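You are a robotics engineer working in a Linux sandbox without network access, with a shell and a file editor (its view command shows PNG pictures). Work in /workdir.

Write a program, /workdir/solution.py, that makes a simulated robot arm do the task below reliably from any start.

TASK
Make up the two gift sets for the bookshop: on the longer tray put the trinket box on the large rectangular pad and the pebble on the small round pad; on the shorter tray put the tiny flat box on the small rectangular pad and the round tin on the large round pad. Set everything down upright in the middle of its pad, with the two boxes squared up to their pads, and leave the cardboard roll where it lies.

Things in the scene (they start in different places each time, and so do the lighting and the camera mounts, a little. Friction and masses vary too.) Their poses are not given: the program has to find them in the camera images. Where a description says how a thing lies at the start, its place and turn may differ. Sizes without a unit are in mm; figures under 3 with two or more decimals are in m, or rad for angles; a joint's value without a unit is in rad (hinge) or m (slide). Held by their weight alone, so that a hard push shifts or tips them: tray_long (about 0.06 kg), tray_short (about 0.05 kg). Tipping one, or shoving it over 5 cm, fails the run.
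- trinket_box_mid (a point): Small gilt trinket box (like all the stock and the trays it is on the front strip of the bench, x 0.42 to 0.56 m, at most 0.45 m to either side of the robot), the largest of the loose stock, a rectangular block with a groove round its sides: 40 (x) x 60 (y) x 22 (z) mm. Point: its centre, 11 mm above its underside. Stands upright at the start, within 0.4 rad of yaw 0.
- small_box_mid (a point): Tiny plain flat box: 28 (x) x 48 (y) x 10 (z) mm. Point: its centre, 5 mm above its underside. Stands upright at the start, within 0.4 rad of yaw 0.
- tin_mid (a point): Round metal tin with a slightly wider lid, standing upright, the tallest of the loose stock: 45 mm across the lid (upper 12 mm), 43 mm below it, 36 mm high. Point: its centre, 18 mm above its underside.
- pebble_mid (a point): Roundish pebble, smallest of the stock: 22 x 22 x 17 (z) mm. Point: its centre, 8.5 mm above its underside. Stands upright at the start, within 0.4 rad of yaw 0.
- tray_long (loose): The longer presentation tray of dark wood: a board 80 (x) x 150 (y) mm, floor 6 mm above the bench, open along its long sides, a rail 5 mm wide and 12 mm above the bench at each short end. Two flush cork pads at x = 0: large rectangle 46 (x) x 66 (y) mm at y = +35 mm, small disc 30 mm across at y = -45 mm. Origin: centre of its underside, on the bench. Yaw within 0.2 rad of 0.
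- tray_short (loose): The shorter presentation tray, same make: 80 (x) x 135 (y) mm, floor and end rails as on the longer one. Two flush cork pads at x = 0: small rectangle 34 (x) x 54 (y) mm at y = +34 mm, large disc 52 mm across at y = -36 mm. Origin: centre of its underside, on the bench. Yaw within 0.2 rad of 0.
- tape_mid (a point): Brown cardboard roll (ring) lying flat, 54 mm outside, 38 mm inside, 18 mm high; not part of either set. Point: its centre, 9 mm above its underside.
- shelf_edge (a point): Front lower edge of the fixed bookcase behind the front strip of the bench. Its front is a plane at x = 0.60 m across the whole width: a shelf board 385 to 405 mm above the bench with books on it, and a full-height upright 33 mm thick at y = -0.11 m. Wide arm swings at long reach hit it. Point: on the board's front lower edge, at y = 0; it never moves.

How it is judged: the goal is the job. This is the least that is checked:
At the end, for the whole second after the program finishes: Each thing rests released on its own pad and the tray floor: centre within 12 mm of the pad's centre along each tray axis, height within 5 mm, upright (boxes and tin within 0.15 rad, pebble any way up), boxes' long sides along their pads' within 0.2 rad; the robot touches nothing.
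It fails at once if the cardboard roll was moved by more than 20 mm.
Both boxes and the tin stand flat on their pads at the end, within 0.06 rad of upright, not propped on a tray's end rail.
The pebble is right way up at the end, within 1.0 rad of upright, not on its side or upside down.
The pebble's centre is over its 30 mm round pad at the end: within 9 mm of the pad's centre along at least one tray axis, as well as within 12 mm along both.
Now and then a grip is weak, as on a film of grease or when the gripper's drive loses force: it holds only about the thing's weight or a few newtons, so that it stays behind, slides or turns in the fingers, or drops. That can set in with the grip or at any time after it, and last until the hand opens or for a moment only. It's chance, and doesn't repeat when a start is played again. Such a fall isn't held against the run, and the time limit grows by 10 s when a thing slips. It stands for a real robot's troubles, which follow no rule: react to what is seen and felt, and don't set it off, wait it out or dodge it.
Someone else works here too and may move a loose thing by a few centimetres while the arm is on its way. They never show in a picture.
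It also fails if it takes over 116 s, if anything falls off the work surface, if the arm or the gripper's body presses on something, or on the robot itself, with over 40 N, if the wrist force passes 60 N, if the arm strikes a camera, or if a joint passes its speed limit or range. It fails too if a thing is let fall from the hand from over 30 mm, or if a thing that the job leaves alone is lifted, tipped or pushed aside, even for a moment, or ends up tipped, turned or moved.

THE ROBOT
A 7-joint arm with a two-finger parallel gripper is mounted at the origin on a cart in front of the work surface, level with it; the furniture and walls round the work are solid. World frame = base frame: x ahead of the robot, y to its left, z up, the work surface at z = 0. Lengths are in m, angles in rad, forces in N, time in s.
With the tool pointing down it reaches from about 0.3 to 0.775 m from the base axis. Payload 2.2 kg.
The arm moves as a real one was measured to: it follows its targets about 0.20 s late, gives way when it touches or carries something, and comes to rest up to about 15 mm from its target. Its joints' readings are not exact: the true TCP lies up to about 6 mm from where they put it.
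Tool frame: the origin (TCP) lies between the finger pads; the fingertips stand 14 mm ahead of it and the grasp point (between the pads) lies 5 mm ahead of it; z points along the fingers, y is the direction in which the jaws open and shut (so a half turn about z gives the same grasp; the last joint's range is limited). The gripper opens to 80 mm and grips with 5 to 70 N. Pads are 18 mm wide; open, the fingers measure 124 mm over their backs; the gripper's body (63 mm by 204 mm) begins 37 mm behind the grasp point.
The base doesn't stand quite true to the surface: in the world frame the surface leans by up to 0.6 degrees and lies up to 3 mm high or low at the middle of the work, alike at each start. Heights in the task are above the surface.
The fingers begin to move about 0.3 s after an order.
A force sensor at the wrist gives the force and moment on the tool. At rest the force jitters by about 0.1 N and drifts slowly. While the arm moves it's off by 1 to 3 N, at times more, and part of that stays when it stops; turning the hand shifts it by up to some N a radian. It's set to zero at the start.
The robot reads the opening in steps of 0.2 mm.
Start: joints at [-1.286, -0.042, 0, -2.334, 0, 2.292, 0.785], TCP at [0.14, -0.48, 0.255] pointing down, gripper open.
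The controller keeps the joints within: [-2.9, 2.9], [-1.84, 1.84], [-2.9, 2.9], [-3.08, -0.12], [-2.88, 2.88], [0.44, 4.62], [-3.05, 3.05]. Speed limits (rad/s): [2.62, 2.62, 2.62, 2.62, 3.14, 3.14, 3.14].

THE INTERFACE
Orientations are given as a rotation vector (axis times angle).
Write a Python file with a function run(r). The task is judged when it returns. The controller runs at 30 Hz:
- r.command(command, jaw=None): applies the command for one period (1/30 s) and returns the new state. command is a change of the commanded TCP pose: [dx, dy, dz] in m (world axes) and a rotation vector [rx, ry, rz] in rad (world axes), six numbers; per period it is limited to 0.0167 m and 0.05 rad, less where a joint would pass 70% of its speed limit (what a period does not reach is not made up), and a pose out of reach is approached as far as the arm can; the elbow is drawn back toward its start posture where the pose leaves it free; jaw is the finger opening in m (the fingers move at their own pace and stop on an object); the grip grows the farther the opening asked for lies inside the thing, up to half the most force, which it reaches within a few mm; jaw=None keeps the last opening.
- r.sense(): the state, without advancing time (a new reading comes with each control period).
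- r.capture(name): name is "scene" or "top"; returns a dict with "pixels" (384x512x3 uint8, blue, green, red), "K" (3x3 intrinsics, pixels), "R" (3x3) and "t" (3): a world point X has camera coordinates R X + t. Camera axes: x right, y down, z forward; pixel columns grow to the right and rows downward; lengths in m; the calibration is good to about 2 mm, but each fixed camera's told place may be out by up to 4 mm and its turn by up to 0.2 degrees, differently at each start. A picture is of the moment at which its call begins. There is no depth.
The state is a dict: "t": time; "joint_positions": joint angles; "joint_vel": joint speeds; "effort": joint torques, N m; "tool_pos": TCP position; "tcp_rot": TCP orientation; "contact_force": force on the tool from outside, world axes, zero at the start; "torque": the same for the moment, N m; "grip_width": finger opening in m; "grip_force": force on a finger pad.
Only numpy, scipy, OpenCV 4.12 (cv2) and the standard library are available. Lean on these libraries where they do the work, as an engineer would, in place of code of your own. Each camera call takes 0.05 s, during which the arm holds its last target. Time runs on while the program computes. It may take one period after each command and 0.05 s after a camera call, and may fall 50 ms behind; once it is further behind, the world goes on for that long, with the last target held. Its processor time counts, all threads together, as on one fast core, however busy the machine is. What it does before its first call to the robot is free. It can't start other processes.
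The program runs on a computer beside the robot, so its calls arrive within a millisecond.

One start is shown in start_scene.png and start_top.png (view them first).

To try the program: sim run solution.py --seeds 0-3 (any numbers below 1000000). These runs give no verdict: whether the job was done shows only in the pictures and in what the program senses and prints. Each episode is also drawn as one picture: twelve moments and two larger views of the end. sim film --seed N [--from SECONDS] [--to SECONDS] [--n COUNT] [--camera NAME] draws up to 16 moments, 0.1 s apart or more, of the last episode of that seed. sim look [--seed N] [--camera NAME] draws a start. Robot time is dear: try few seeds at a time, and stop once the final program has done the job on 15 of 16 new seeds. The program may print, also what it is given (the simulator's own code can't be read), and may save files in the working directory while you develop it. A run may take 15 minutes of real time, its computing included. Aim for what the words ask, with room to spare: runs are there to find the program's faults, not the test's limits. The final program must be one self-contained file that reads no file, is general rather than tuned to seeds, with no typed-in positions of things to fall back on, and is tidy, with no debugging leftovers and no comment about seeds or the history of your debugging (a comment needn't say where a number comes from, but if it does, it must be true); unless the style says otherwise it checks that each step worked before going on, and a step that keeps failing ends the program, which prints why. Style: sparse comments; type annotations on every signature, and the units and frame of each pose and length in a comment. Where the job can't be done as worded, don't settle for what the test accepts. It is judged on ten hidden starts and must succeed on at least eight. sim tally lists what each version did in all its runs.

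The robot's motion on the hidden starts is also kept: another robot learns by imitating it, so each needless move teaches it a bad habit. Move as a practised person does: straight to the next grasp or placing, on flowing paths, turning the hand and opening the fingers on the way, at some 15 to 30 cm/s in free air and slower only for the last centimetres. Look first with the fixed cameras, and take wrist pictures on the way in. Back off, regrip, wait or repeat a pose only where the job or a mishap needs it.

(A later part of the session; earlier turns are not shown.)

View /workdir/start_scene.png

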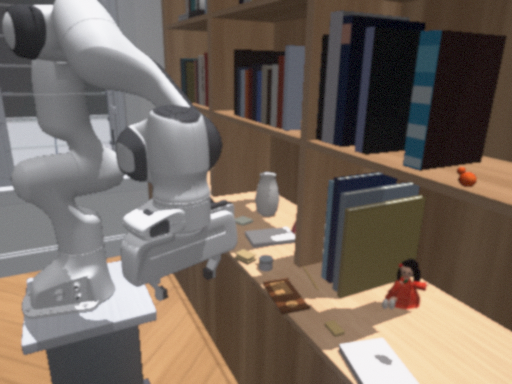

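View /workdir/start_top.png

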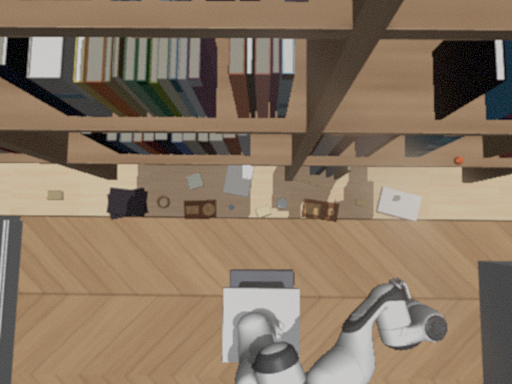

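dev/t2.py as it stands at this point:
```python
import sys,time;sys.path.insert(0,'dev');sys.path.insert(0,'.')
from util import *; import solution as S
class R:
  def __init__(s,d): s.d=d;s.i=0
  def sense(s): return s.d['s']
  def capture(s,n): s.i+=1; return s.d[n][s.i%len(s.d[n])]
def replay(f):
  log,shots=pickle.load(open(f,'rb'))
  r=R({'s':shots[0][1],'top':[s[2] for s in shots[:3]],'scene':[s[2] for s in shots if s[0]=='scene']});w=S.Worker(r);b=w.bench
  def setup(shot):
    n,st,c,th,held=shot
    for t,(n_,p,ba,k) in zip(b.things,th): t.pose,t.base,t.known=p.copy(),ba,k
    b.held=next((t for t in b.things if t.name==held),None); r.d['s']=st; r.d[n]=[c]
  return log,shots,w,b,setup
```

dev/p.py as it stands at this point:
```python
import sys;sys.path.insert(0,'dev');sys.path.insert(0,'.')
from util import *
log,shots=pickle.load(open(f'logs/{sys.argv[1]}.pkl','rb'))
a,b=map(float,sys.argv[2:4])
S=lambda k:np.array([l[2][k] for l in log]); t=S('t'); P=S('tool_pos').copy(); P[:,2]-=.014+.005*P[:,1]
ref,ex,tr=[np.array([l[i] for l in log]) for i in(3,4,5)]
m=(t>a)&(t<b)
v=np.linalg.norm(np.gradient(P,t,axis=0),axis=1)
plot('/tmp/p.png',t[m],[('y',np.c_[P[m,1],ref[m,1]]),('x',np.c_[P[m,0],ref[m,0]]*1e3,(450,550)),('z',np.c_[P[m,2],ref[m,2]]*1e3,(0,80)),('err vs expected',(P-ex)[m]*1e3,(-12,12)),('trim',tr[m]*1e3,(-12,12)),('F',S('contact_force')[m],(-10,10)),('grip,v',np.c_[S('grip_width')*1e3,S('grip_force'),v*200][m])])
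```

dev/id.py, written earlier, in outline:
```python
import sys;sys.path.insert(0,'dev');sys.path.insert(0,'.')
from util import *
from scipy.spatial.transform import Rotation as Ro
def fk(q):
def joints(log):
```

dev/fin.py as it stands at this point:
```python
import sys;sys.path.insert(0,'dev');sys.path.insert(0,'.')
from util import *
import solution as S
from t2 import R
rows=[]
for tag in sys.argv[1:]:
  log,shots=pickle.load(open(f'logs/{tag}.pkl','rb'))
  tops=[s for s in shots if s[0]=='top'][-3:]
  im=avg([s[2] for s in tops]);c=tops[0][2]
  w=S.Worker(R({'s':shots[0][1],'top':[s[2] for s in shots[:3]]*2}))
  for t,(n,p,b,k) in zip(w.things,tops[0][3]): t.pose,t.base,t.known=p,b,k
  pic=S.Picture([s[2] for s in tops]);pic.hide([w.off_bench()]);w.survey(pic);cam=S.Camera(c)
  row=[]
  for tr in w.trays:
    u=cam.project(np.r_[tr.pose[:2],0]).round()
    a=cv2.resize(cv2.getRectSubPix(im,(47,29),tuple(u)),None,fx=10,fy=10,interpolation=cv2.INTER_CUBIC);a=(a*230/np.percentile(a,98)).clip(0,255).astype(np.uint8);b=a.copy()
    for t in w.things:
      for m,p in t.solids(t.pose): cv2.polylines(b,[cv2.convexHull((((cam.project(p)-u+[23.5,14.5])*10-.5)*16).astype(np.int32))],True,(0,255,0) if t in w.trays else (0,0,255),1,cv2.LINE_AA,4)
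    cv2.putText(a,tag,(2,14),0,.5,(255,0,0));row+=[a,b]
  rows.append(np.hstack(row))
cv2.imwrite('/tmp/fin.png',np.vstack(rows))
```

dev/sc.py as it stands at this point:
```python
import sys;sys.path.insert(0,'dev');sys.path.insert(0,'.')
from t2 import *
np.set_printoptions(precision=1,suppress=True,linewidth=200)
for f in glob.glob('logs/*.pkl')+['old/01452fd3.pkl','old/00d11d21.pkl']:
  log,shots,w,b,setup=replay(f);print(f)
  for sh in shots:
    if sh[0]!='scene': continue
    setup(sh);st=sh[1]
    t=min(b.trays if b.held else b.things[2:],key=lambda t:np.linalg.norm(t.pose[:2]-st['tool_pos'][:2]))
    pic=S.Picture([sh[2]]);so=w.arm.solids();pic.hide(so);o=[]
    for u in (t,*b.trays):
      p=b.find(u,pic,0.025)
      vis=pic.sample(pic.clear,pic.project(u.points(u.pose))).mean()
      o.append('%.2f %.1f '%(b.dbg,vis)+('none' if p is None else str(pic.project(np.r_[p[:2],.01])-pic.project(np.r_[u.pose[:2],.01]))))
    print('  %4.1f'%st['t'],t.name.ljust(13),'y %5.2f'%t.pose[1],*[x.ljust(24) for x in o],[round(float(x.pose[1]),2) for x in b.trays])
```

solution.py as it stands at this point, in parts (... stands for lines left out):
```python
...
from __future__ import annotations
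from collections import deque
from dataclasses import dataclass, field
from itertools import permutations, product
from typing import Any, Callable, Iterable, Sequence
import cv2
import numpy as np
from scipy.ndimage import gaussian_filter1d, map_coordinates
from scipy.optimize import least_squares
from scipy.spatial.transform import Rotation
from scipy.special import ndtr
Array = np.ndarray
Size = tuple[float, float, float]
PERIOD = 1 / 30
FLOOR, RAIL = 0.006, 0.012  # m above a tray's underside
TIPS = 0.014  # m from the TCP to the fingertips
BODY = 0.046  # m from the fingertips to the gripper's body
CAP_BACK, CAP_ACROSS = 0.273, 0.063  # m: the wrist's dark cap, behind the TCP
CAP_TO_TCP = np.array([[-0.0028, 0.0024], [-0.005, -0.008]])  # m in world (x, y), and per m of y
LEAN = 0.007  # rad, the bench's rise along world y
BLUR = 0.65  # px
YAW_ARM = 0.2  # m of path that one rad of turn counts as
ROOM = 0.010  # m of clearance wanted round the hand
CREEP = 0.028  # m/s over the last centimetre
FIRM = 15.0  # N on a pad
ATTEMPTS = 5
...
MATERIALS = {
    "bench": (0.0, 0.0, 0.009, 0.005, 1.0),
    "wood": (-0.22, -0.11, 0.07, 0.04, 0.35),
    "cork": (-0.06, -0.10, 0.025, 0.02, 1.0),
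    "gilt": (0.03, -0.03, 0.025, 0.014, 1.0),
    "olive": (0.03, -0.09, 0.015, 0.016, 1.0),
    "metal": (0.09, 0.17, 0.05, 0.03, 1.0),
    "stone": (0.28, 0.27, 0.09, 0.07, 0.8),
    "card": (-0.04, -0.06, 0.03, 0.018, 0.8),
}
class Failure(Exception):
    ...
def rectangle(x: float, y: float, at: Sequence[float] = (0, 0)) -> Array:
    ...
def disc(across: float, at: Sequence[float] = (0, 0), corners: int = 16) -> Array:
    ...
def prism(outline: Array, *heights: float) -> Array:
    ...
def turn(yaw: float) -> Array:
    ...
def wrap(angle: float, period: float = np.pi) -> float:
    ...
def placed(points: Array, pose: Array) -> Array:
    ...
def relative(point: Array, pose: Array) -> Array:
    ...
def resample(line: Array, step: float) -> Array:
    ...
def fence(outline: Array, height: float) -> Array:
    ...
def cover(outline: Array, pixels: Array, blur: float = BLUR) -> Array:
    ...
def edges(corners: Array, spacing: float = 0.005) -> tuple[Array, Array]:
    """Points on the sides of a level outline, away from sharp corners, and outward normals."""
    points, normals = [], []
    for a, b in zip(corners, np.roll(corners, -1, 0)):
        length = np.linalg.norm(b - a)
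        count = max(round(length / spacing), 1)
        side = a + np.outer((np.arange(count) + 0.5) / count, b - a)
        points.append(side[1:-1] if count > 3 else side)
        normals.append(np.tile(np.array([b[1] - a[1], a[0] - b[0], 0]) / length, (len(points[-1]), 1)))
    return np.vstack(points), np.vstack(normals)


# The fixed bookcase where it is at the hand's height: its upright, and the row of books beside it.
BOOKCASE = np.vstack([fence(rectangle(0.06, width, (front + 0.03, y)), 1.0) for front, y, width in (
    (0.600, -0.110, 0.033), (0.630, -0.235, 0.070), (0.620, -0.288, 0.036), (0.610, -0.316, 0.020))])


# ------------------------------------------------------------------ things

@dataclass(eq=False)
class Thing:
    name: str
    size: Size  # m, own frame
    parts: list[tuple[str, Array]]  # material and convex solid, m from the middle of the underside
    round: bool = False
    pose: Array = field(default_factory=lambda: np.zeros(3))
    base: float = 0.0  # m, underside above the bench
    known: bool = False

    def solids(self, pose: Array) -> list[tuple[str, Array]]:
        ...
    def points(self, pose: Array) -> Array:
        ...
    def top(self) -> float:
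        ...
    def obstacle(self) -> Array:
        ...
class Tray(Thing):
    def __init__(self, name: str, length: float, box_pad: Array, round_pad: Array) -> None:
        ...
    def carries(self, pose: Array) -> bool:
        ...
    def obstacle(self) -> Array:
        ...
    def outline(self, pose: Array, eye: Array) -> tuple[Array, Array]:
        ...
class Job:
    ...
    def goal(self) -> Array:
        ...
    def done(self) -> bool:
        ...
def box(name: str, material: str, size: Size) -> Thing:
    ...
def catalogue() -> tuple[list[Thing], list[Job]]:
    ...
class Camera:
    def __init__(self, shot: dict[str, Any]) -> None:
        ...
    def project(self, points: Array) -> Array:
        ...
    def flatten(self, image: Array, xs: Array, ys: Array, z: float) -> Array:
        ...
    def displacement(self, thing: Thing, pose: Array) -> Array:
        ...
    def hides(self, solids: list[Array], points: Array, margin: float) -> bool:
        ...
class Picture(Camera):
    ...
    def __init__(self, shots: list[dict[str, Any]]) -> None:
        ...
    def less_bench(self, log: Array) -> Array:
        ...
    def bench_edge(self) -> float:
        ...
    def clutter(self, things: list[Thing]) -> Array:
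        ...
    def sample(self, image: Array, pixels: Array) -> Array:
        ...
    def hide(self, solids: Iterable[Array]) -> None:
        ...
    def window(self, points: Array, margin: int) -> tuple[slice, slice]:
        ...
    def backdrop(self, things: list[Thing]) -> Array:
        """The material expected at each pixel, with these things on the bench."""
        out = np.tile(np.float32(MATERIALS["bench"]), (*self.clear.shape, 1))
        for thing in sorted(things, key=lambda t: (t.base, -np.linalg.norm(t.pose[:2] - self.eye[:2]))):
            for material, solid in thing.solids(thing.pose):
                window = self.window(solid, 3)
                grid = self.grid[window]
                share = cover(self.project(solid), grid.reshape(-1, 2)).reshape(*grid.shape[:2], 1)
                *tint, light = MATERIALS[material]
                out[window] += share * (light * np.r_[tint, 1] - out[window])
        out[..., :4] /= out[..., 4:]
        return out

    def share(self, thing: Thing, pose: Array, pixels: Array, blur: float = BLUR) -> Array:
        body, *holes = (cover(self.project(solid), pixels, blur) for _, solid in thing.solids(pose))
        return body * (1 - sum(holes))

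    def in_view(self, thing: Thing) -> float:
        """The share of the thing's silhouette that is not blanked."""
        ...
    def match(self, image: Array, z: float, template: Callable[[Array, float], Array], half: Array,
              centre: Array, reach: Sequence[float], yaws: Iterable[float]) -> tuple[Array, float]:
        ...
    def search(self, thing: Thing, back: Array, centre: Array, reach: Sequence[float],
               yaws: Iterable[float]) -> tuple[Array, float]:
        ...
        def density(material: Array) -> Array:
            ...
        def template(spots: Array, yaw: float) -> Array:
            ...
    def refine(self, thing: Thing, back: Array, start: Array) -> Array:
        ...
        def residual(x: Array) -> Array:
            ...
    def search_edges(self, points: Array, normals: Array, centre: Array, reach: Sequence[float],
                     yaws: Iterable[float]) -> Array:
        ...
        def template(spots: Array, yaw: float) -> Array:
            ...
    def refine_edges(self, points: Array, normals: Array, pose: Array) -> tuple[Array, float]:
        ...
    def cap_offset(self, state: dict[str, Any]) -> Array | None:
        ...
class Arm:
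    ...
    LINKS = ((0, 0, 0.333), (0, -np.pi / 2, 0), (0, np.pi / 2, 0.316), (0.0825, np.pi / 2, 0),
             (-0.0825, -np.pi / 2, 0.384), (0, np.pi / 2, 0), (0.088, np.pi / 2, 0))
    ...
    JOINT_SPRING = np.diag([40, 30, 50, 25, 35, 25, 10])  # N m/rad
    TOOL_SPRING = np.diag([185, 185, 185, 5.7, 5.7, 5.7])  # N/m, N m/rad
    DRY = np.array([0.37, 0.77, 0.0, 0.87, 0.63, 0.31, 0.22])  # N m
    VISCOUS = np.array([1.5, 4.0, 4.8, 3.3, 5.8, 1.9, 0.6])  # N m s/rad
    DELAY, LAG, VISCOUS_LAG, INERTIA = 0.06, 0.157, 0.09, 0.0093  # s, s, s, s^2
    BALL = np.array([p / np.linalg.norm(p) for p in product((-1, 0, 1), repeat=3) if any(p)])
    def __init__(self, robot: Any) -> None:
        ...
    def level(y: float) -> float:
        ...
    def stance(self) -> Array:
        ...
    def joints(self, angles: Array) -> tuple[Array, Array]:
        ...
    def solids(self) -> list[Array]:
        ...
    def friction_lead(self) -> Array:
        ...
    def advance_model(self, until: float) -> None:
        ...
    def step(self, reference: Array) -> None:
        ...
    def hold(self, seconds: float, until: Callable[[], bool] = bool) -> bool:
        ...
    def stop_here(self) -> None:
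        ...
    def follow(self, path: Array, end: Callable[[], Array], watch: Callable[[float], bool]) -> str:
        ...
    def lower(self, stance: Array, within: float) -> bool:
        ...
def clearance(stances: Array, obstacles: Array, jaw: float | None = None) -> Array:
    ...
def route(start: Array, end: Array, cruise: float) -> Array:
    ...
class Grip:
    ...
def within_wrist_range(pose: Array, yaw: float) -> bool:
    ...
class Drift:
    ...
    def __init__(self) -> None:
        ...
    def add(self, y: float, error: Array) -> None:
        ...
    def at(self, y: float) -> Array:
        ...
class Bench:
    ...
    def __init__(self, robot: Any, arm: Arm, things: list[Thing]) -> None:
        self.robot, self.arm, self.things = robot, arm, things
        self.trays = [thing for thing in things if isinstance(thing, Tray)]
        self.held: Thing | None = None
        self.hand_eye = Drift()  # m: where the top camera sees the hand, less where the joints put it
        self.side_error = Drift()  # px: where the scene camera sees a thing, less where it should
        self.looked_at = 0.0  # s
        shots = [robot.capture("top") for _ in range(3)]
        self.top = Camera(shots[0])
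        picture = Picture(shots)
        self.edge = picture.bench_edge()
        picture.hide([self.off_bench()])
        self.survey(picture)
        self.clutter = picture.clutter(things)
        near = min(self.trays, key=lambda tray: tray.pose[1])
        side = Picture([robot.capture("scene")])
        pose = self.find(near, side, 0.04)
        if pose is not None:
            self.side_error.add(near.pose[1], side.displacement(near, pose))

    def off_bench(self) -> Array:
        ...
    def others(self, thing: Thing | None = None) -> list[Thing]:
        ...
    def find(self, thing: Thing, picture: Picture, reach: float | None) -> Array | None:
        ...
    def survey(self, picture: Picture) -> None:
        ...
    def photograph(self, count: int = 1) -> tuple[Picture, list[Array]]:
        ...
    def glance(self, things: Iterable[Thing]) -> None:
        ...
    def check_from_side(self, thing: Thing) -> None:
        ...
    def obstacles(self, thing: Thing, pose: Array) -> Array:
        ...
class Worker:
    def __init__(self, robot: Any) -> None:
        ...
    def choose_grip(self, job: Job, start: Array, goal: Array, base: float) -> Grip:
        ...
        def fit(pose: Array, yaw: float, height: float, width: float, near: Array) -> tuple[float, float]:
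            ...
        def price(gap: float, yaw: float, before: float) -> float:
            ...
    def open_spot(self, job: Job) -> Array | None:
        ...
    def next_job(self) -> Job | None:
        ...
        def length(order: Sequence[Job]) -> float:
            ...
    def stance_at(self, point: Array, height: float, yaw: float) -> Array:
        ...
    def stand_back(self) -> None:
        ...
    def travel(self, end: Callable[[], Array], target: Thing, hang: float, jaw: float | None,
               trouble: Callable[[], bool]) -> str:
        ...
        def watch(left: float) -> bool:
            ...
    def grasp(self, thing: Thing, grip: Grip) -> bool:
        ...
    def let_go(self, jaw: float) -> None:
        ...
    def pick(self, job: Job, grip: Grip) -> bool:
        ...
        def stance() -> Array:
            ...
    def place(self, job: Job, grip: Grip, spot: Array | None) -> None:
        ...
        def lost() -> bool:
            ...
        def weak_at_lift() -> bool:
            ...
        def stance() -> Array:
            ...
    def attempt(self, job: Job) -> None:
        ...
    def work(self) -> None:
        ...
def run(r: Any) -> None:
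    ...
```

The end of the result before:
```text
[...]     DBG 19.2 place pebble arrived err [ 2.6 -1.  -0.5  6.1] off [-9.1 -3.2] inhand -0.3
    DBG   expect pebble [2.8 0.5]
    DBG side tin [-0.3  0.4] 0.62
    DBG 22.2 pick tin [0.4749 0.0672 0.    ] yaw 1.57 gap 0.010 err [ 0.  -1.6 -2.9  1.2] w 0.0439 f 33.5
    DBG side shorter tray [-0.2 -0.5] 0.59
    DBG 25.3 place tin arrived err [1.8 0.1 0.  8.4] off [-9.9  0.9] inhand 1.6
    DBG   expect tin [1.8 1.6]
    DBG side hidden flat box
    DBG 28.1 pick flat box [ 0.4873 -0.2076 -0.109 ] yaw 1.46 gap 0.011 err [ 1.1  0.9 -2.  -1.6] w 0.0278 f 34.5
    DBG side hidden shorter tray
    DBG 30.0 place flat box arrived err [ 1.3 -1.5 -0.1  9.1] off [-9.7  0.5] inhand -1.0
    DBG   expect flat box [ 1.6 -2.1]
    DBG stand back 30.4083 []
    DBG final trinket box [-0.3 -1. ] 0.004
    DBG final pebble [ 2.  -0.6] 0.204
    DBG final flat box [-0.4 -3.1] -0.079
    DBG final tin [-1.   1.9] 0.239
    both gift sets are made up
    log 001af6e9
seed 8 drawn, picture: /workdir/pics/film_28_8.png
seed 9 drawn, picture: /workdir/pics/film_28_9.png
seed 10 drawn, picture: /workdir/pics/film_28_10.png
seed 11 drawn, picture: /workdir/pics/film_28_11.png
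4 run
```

```bash
cd /workdir; cat > dev/fin.py <<'E'
import sys;sys.path.insert(0,'dev');sys.path.insert(0,'.')
from t2 import *
np.set_printoptions(precision=1,suppress=True,linewidth=200)
rows=[]
for arg in sys.argv[1:]:
  tag,*tt=arg.split(':')
  log,shots,w,B,setup=replay(f'logs/{tag}.pkl')
  tops=[s for s in shots if s[0]=='top']
  tops=[min(tops,key=lambda s:abs(s[1]['t']-float(tt[0])))] if tt else tops[-3:]
  im=avg([s[2] for s in tops]);c=tops[0][2];setup(tops[0])
  pic=S.Picture([s[2] for s in tops]);pic.hide([B.off_bench()])
  if tt: B.glance(B.others())
  else: B.survey(pic)
  cam=S.Camera(c);row=[]
  for tr in B.trays:
    u=cam.project(np.r_[tr.pose[:2],0]).round()
    up=lambda im:cv2.resize(cv2.getRectSubPix(im,(41,27),tuple(u)),None,fx=8,fy=8,interpolation=cv2.INTER_CUBIC)
    a=up(im);a=(a*230/np.percentile(a,98)).clip(0,255).astype(np.uint8);b=a.copy()
    l=np.log(im+8);g=cv2.merge([(up(l[...,1]-l[...,2])*700+330).clip(0,255).astype(np.uint8)]*3)
    for t in B.things:
      for m,p in t.solids(t.pose):
        for o in (b,g): cv2.polylines(o,[cv2.convexHull((((cam.project(p)-u+[20.5,13.5])*8-.5)*16).astype(np.int32))],True,(0,255,0) if t in B.trays else (0,0,255),1,cv2.LINE_AA,4)
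    cv2.putText(a,arg,(2,14),0,.5,(255,0,0));row+=[a,b,g]
  rows.append(np.hstack(row))
cv2.imwrite('/tmp/fin.png',np.vstack(rows))
E
cat > dev/tr.py <<'E'
import sys;sys.path.insert(0,'dev');sys.path.insert(0,'.')
from t2 import *
np.set_printoptions(precision=1,suppress=True,linewidth=200)
for tag in sys.argv[1:]:
  log,shots,w,B,setup=replay(f'logs/{tag}.pkl');print(tag)
  for sh in shots:
    if sh[0]!='top':continue
    setup(sh);old=[t.pose for t in B.things];B.glance(B.others())
    o=[]
    for j in w.jobs:
      e=(S.relative(j.thing.pose,j.tray.pose)-[0,j.pad])*1e3
      o.append((str(e) if np.abs(e).max()<20 and j.thing.pose is not old[B.things.index(j.thing)] else '').ljust(12))
    print('%5.1f'%sh[1]['t'],*o,*[t.pose*1e3 for t in B.trays])
E
python3 dev/tr.py 003497d3 001af6e9;  python3 dev/fin.py 003497d3:28 003497d3 001af6e9:16 001af6e9:22 001af6e9 00fe67fb 0081676e; python3 dev/p.py 001af6e9 0 20
```

View /tmp/fin.png

View /tmp/p.png

```text
003497d3
  0.0                                                     [0. 0. 0.] [0. 0. 0.]
  0.1                                                     [0. 0. 0.] [0. 0. 0.]
  0.1                                                     [0. 0. 0.] [0. 0. 0.]
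  3.5                                                     [ 494.4  247.5 -151.1] [ 484.7 -263.1  142.2]
  5.1                                                     [ 494.4  247.5 -148.7] [ 484.7 -263.2  139.5]
  6.5                                                     [ 494.4  247.4 -151.3] [ 484.7 -263.1  138.4]
  8.4                                                     [ 494.5  247.5 -147.8] [ 484.7 -263.1  138.4]
 11.8                                        [2.7 0.9]    [ 494.4  247.5 -149.3] [ 484.7 -263.1  138.4]
 13.9                                        [2.8 0.9]    [ 494.5  247.6 -149.6] [ 484.7 -263.1  138.4]
 17.1                                        [2.8 0.9]    [ 494.5  247.5 -148.3] [ 484.7 -263.1  138.4]
 19.6                                                     [ 494.5  247.4 -149. ] [ 484.7 -263.1  138.4]
 21.3                           [2.4 0. ]    [2.7 1. ]    [ 494.6  247.6 -147.4] [ 484.7 -263.1  138.4]
 23.1                           [3.1 3.6]    [1.5 1.8]    [ 494.6  247.6 -147.4] [ 485.6 -264.1  156. ]
 25.7                           [2.5 1.6]    [1.7 1.7]    [ 494.6  247.6 -147.4] [ 485.4 -264.   152.1]
 26.8                           [2.2 1.4]    [1.5 1.7]    [ 494.6  247.6 -147.4] [ 485.4 -264.1  155.3]
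 28.4              [1.9 4.5]    [3.8 4.7]    [1.7 1.7]    [ 494.6  247.6 -147.4] [ 485.4 -264.   154.4]
 31.1              [1.8 4.5]    [2.8 4.5]    [1.4 1.7]    [ 494.6  247.6 -147.4] [ 485.5 -264.   155.6]
 33.6 [ 2.7 -0.9]  [1.8 4.4]    [2.9 4.5]    [1.7 1.7]    [ 494.5  247.5 -147.6] [ 485.4 -264.1  151. ]
 35.2 [ 1.9 -0.6]  [1.8 4. ]                              [ 494.5  247.8 -147.4] [ 485.4 -264.1  151. ]
 37.3 [ 2.1 -0.6]  [1.5 4.1]                              [ 494.6  247.7 -145.2] [ 485.4 -264.1  151. ]
 39.5 [ 2.3 -0.9]  [1.8 4.1]    [ 3.  -6.3]  [1.4 1.6]    [ 494.5  247.7 -149.4] [ 485.2 -264.2  157.9]
 39.6 [ 2.1 -0.7]  [1.9 4.2]    [ 2.8 -6.3]  [1.7 1.6]    [ 494.4  247.6 -150.3] [ 485.2 -264.1  155. ]
 39.6 [ 2.5 -0.9]  [1.9 4.4]    [ 2.9 -6.3]  [1.4 1.7]    [ 494.4  247.6 -148.7] [ 485.3 -264.2  156.8]
001af6e9
  0.0                                                     [0. 0. 0.] [0. 0. 0.]
  0.1                                                     [0. 0. 0.] [0. 0. 0.]
  0.1                                                     [0. 0. 0.] [0. 0. 0.]
  3.2                                                     [ 470.3  252.3 -194.1] [ 470.7 -242.7 -145.4]
  4.8                                                     [ 470.2  252.2 -196.5] [ 470.7 -242.7 -145.4]
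  7.3                                                     [ 470.3  252.3 -192.8] [ 470.7 -242.7 -145.4]
 10.1                           [-3.1  0.9]               [ 470.3  252.3 -189.7] [ 482.  -242.3 -241.9]
 11.2                           [-3.3  1.1]               [ 470.2  252.5 -197.3] [ 481.9 -242.4 -244.8]
 13.5                           [-2.9  2.4]               [ 470.2  252.5 -197.3] [ 481.7 -242.3 -237.2]
 16.1 [ 0.1 -1.9]               [-3.9  0.7]               [ 470.9  253.7 -205.1] [ 482.  -242.4 -245. ]
 19.2                           [-3.   1.6]               [ 470.9  253.7 -205.1] [ 481.9 -242.5 -241.8]
 20.5                           [-3.1  1.9]               [ 470.9  253.7 -205.1] [ 481.9 -242.4 -239.7]
 21.9 [-0.   0.2]  [ 2.  -0.8]  [-3.   0.5]               [ 470.9  253.7 -205.1] [ 481.9 -242.4 -238. ]
 23.4 [0.  0.8]    [ 1.9 -0.4]  [-3.   1.2]               [ 470.8  253.1 -201.6] [ 481.8 -242.5 -240.4]
 25.3 [-0.1 -0.2]  [ 1.9 -0.4]                            [ 470.9  253.2 -203.3] [ 481.8 -242.5 -240.4]
 27.7 [-0.2  0.1]  [ 2. -0.]                              [ 470.8  252.9 -202.1] [ 481.8 -242.5 -240.4]
 30.0 [-0.2 -0.2]  [ 1.6 -0.4]                            [ 471.   253.3 -199.6] [ 481.8 -242.5 -240.4]
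 32.2 [ 0.  -0.2]  [ 2.1 -0.7]  [ 6.1 -2.8]  [4.2 1.9]    [ 470.8  253.5 -204.4] [ 481.8 -242.5 -240.4]
 32.3 [-0.4 -0.2]  [ 2.2 -0.3]  [ 6.3 -3.3]  [4.1 1.8]    [ 470.8  253.2 -208.7] [ 481.8 -242.5 -240.4]
 32.3 [-0.2  0.3]  [ 1.9 -0.3]  [ 6.  -3.4]  [4.2 1.8]    [ 470.8  253.2 -203. ] [ 481.8 -242.5 -240.4]
```

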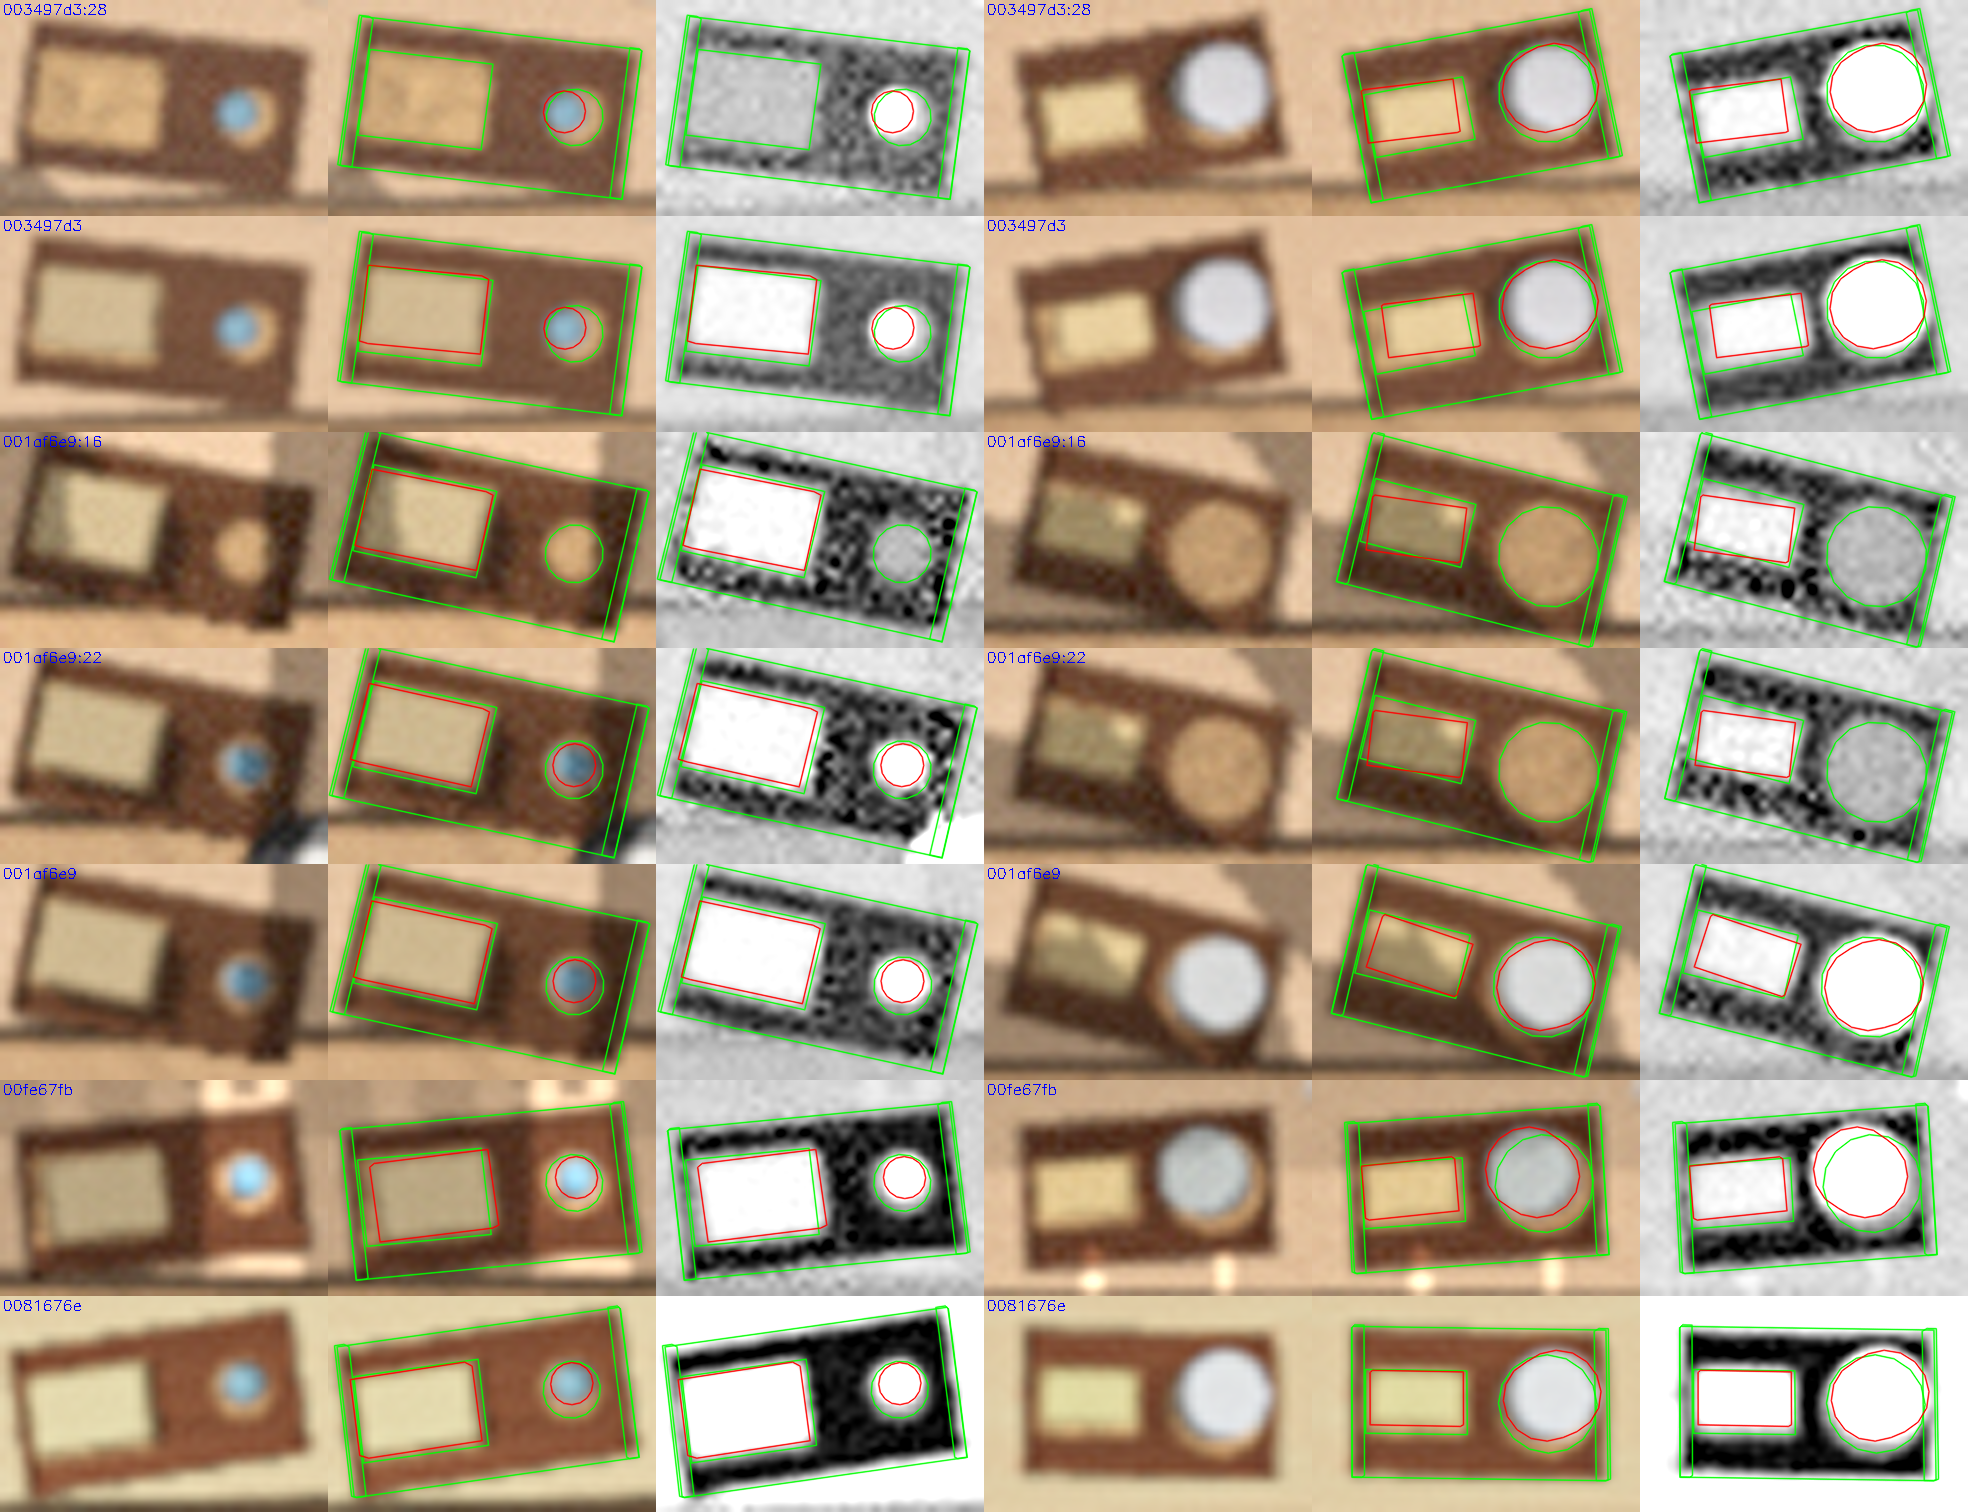

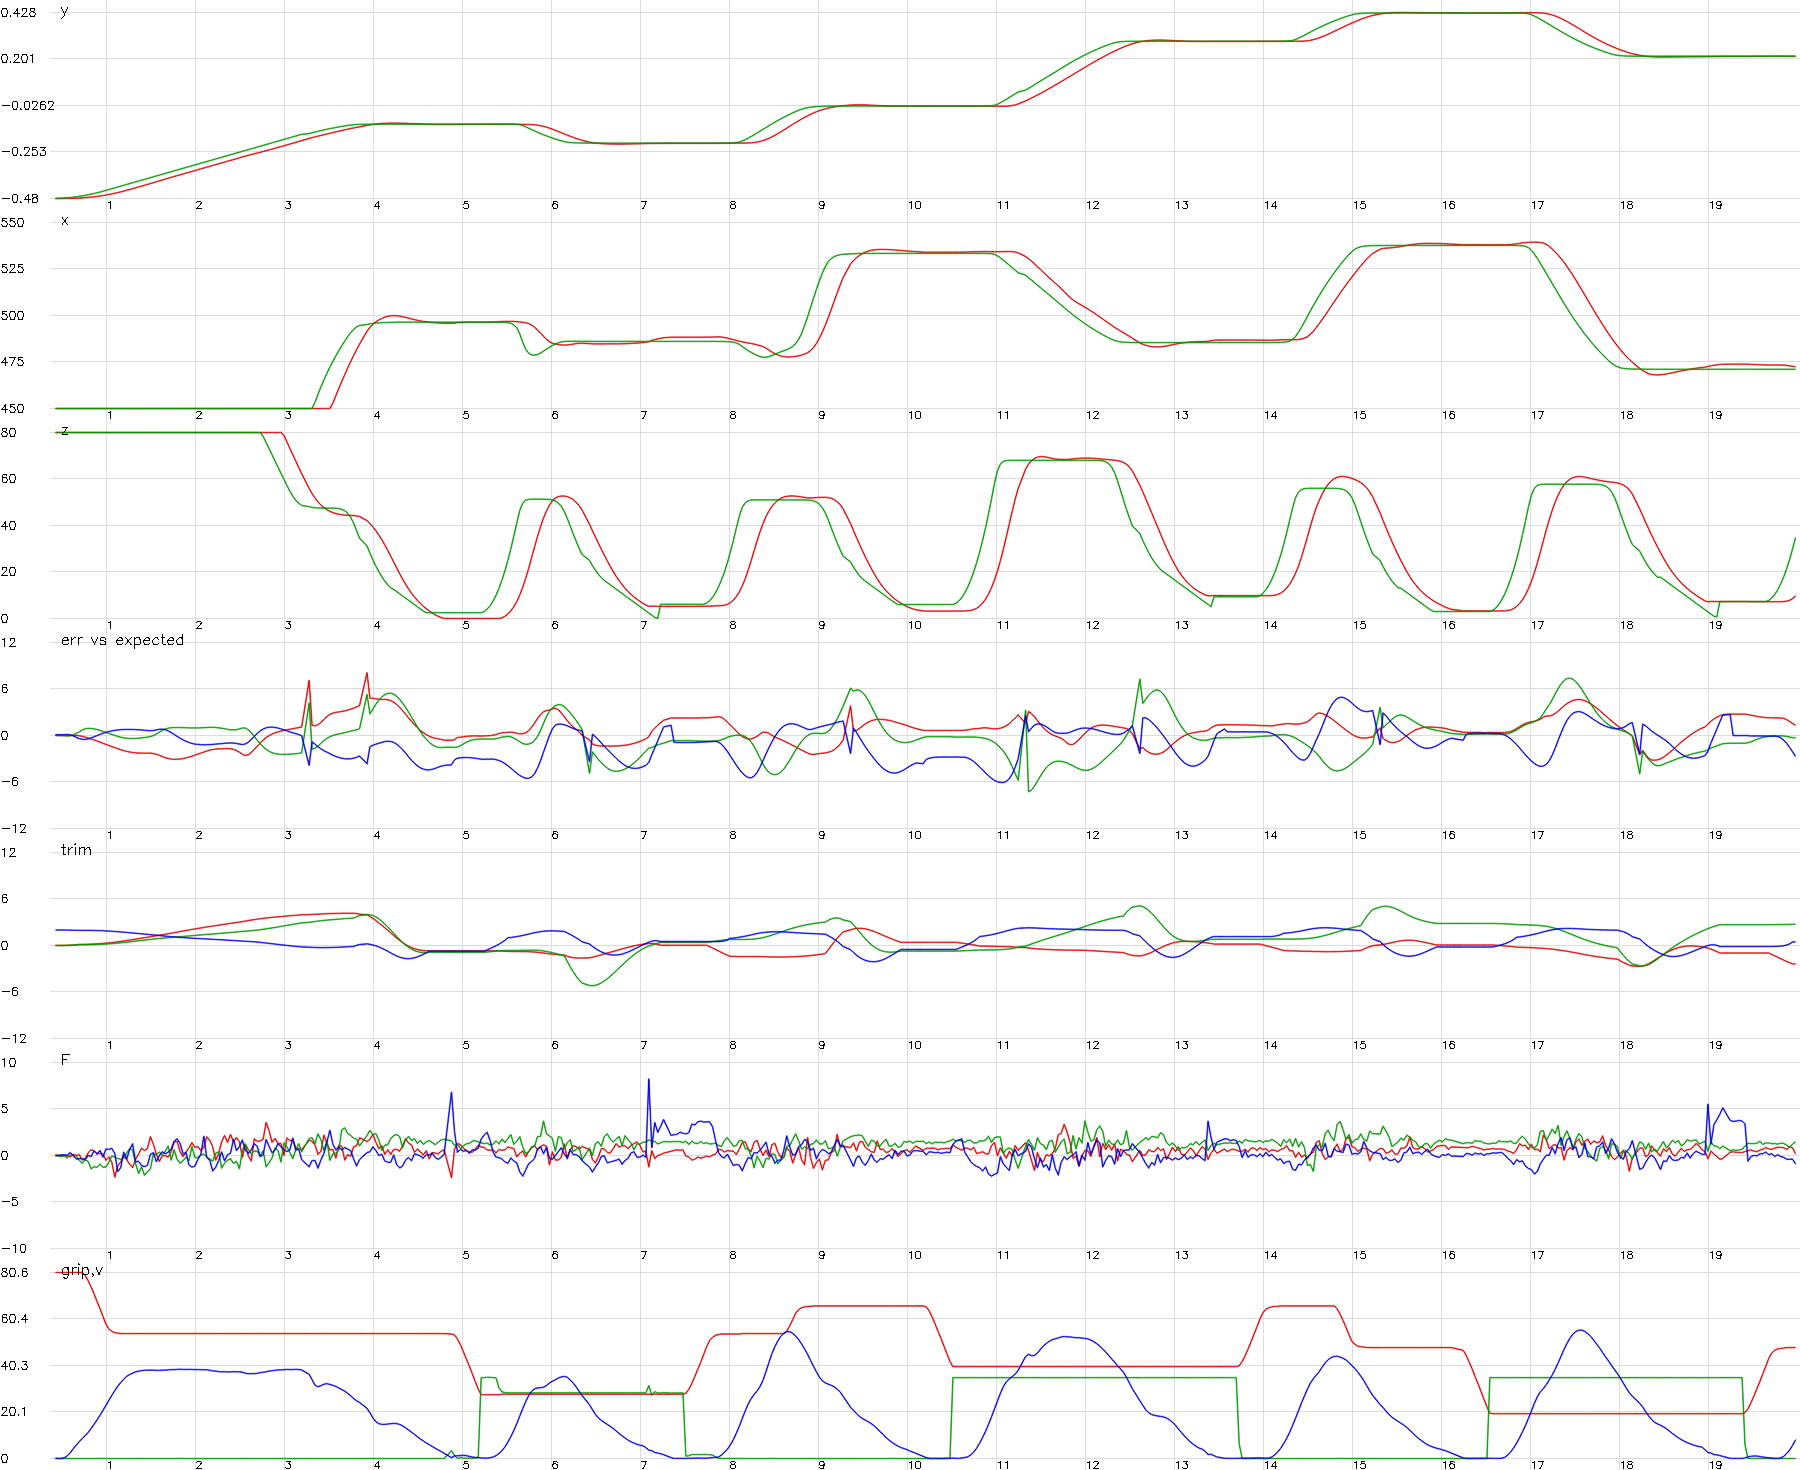

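```bash
cd /workdir; cat > dev/id3.py <<'E'
import sys;sys.path.insert(0,'dev');sys.path.insert(0,'.')
from id import *
import solution as S
from scipy.optimize import least_squares
from scipy.signal import lfilter,cont2discrete
data=[]
for f in glob.glob('logs/*.pkl'):
    log=pickle.load(open(f,'rb'))[0]
    G=lambda k:np.array([l[2][k] for l in log]); t=G('t');P=G('tool_pos').copy();P[:,2]-=S.Arm.level(P[:,1]);F=G('contact_force');Q=G('joint_positions')
    ref=np.array([l[3][:3] for l in log]);tr=np.array([l[5] for l in log]);tr=np.vstack([tr[:1],tr[:-1]])
    V=np.gradient(Q,t,axis=0);J=np.array([fk(q)[2] for q in Q])
    Gm=(J@np.linalg.inv(S.Arm.JOINT_SPRING+J.transpose(0,2,1)@S.Arm.TOOL_SPRING@J))[:,:3]
    ok=(t>2)&(np.abs(F[:,2])<2)&(np.linalg.norm(np.gradient(P,t,axis=0),axis=1)>.01)&(P[:,2]>.012)
    tt=np.arange(t[0]-.5,t[-1]+.1,1/240);u=(ref+tr)[np.maximum(np.searchsorted(t-1/30,tt,'right')-1,0)]
    data.append((t,tt,u,P,Gm*np.tanh(V/.012)[:,None],ok,G('grip_force')))
def m(x,ret=False):
    R=[];X=[]
    for t,tt,u,P,Gs,ok,g in data:
        b,a,_=cont2discrete(([1],[x[2],x[1],1]),1/240,'bilinear');y=lfilter(b[0],a,u-u[0],axis=0)+u[0]
        y=np.array([np.interp(t-x[0],tt,c) for c in y.T]).T
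        R.append((P-y)[ok]);X.append(np.concatenate([Gs[...,[0,1,3,5]],np.tile(np.eye(3),(len(t),1,1))],2)[ok])
    R=np.vstack(R);X=np.vstack(X);c=np.linalg.lstsq(X.reshape(-1,7),R.ravel(),rcond=None)[0];r=R-X@c
    if ret:print(x,c,R.std(0),r.std(0))
    return r.ravel()
m([.06,.157,.0093],True)
f=least_squares(m,[.06,.157,.0093],x_scale=[.05,.1,.01],diff_step=1e-2);m(f.x,True)
E
python3 dev/id3.py
python3 - <<'E'
s=open('/workdir/solution.py').read()
def rep(a,b):
    global s
    assert a in s,a
    s=s.replace(a,b)
rep("    known: bool = False\n","    known: bool = False\n    seen_as: dict[str, Array] = field(default_factory=dict)  # materials in this start's light\n")
rep("*tint, light = MATERIALS[material]","*tint, light = thing.seen_as.get(material, MATERIALS[material])")
rep("    def share(self","""    def learn_colours(self, tray: Tray) -> None:
        \"\"\"Note how the empty tray's wood and cork look, to tell things on it from them later.\"\"\"
        back = self.backdrop([tray])
        for material in ("wood", "cork"):
            nominal = np.array(MATERIALS[material])
            pure = (np.abs(back - nominal).max(2) < 0.01) & (self.clear > 0)
            tray.seen_as[material] = np.r_[np.median(self.tint[pure], axis=0), nominal[2:]]

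    def share(self""")
rep("        self.clutter = picture.clutter(things)\n","        for tray in self.trays:\n            picture.learn_colours(tray)\n        self.clutter = picture.clutter(things)\n")
open('/workdir/solution.py','w').write(s)
E
python3 dev/tr.py 003497d3 001af6e9 00fe67fb 0081676e | cut -c1-58 | grep '\['
```

```text
[0.06, 0.157, 0.0093] [-1.5034 -0.4314 -0.3873 -0.033   0.0008  0.0002 -0.0018] [0.0035 0.0062 0.0033] [0.0025 0.0039 0.0026]
[0.1002 0.1587 0.0118] [-0.1713 -0.0063 -0.0517 -0.2583  0.0007 -0.0001 -0.0017] [0.0015 0.0016 0.0011] [0.0013 0.0016 0.0011]
 11.8                                        [2.7 1.1]    
 13.9                                        [2.7 1.1]    
 17.1                                        [2.7 1.1]    
 21.3                           [ 2.3 -0.1]  [2.7 1.1]    
 23.1                           [3.7 5.7]    [1.5 2. ]    
 25.7                           [2.6 1.9]    [1.7 1.8]    
 26.8                           [2.1 1.5]    [1.5 1.8]    
 28.4              [1.8 4.4]    [5.1 6.1]    [1.7 1.9]    
 31.1              [1.7 4.3]    [3.1 5.3]    [1.4 1.8]    
 33.6 [ 2.1 -1.2]  [1.7 4.2]    [2.9 4.7]    [1.7 1.9]    
 35.2 [ 1.5 -1.1]  [1.7 3.9]                              
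 37.3 [ 1.8 -1. ]  [1.5 3.9]                              
 39.5 [ 1.8 -1.4]  [1.7 3.9]    [ 3.1 -6.4]  [1.4 1.8]    
 39.6 [ 1.6 -1.2]  [1.9 4.1]    [ 2.9 -6.6]  [1.6 1.7]    
 39.6 [ 2.  -1.3]  [1.8 4.2]    [ 3.  -6.4]  [1.4 1.8]    
 10.1                           [-3.2  0.9]               
 11.2                           [-3.4  1.3]               
 13.5                           [-3.1  2.7]               
 16.1 [ 0.  -1.8]               [-4.1  0.9]               
 19.2                           [-3.1  1.7]               
 20.5                           [-3.2  2.1]               
 21.9 [-0.1  0.1]  [ 2.  -0.8]  [-3.2  0.7]               
 23.4 [-0.1  0.7]  [ 1.9 -0.4]  [-3.1  1.3]               
 25.3 [-0.2 -0.5]  [ 1.9 -0.3]                            
 27.7 [-0.3 -0. ]  [2. 0.]                                
 30.0 [-0.2 -0.3]  [ 1.6 -0.4]                            
 32.2 [-0.1 -0.4]  [ 2.  -0.7]  [ 5.9 -2.8]  [4.3 1.9]    
 32.3 [-0.5 -0.2]  [ 2.2 -0.3]  [ 6.1 -3.3]  [4.1 1.8]    
 32.3 [-0.3  0.2]  [ 1.9 -0.3]  [ 5.9 -3.4]  [4.2 1.8]    
 12.9                                        [4.2 3.4]    
 13.0                                        [4.2 3.1]    
 13.0                                        [4.  3.1]    
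 13.9                                        [4.2 3.4]    
 15.9                                        [4.2 3.3]    
 17.6                                        [3.9 3.3]    
 19.2                                        [4.  3.1]    
 22.4                                        [4.  3.4]    
 24.6                                        [4.2 3.2]    
 27.8                                        [4.  3.5]    
 29.3 [-0.5 -4. ]                            [4.2 3.1]    
 31.6 [-0.6 -3.7]                                         
 34.3 [-0.9 -3.7]               [2.3 1.9]    [4.1 3. ]    
 37.2 [-0.5 -4.3]               [3.1 2.3]    [4.  3.2]    
 39.3                           [2.4 2. ]    [4.  3.2]    
 41.6 [-0.4 -3.9]  [ 2.2 -0. ]  [2.6 1. ]    [4.  2.9]    
 41.7 [-0.5 -3.9]  [2.  0.2]    [3.2 1.7]    [4.2 3. ]    
 41.7 [-0.6 -3.6]  [2.1 0.1]    [2.2 1.9]    [4.1 3.2]    
 11.8 [13.2  3.5]                                         
 15.2 [11.8  3.6]                                         
 15.3 [10.9  2.3]                                         
 15.3 [11.1  4. ]                                         
 20.6 [ 4.2 -2.6]  [10.6 -3. ]                            
 23.6 [-0.3  1.1]  [ 2.4 -1.3]                            
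 25.2 [-0.8  1.6]  [ 2.2 -1.1]                            
 27.8 [-0.5  1.9]  [ 2.5 -1.4]  [ 2. -1.]                 
 30.9 [-0.5  1.5]  [ 2.5 -1.5]                            
 33.2 [-0.6  1.2]  [ 2.2 -1.4]  [1.8 1.2]    [2.6 1.3]    
 33.3 [-0.5  1.2]  [ 2.4 -1.3]  [2.  1.1]    [2.5 1.3]    
 33.3 [-0.4  0.9]  [ 2.3 -1.5]  [1.9 0.9]    [2.7 1.4]
```

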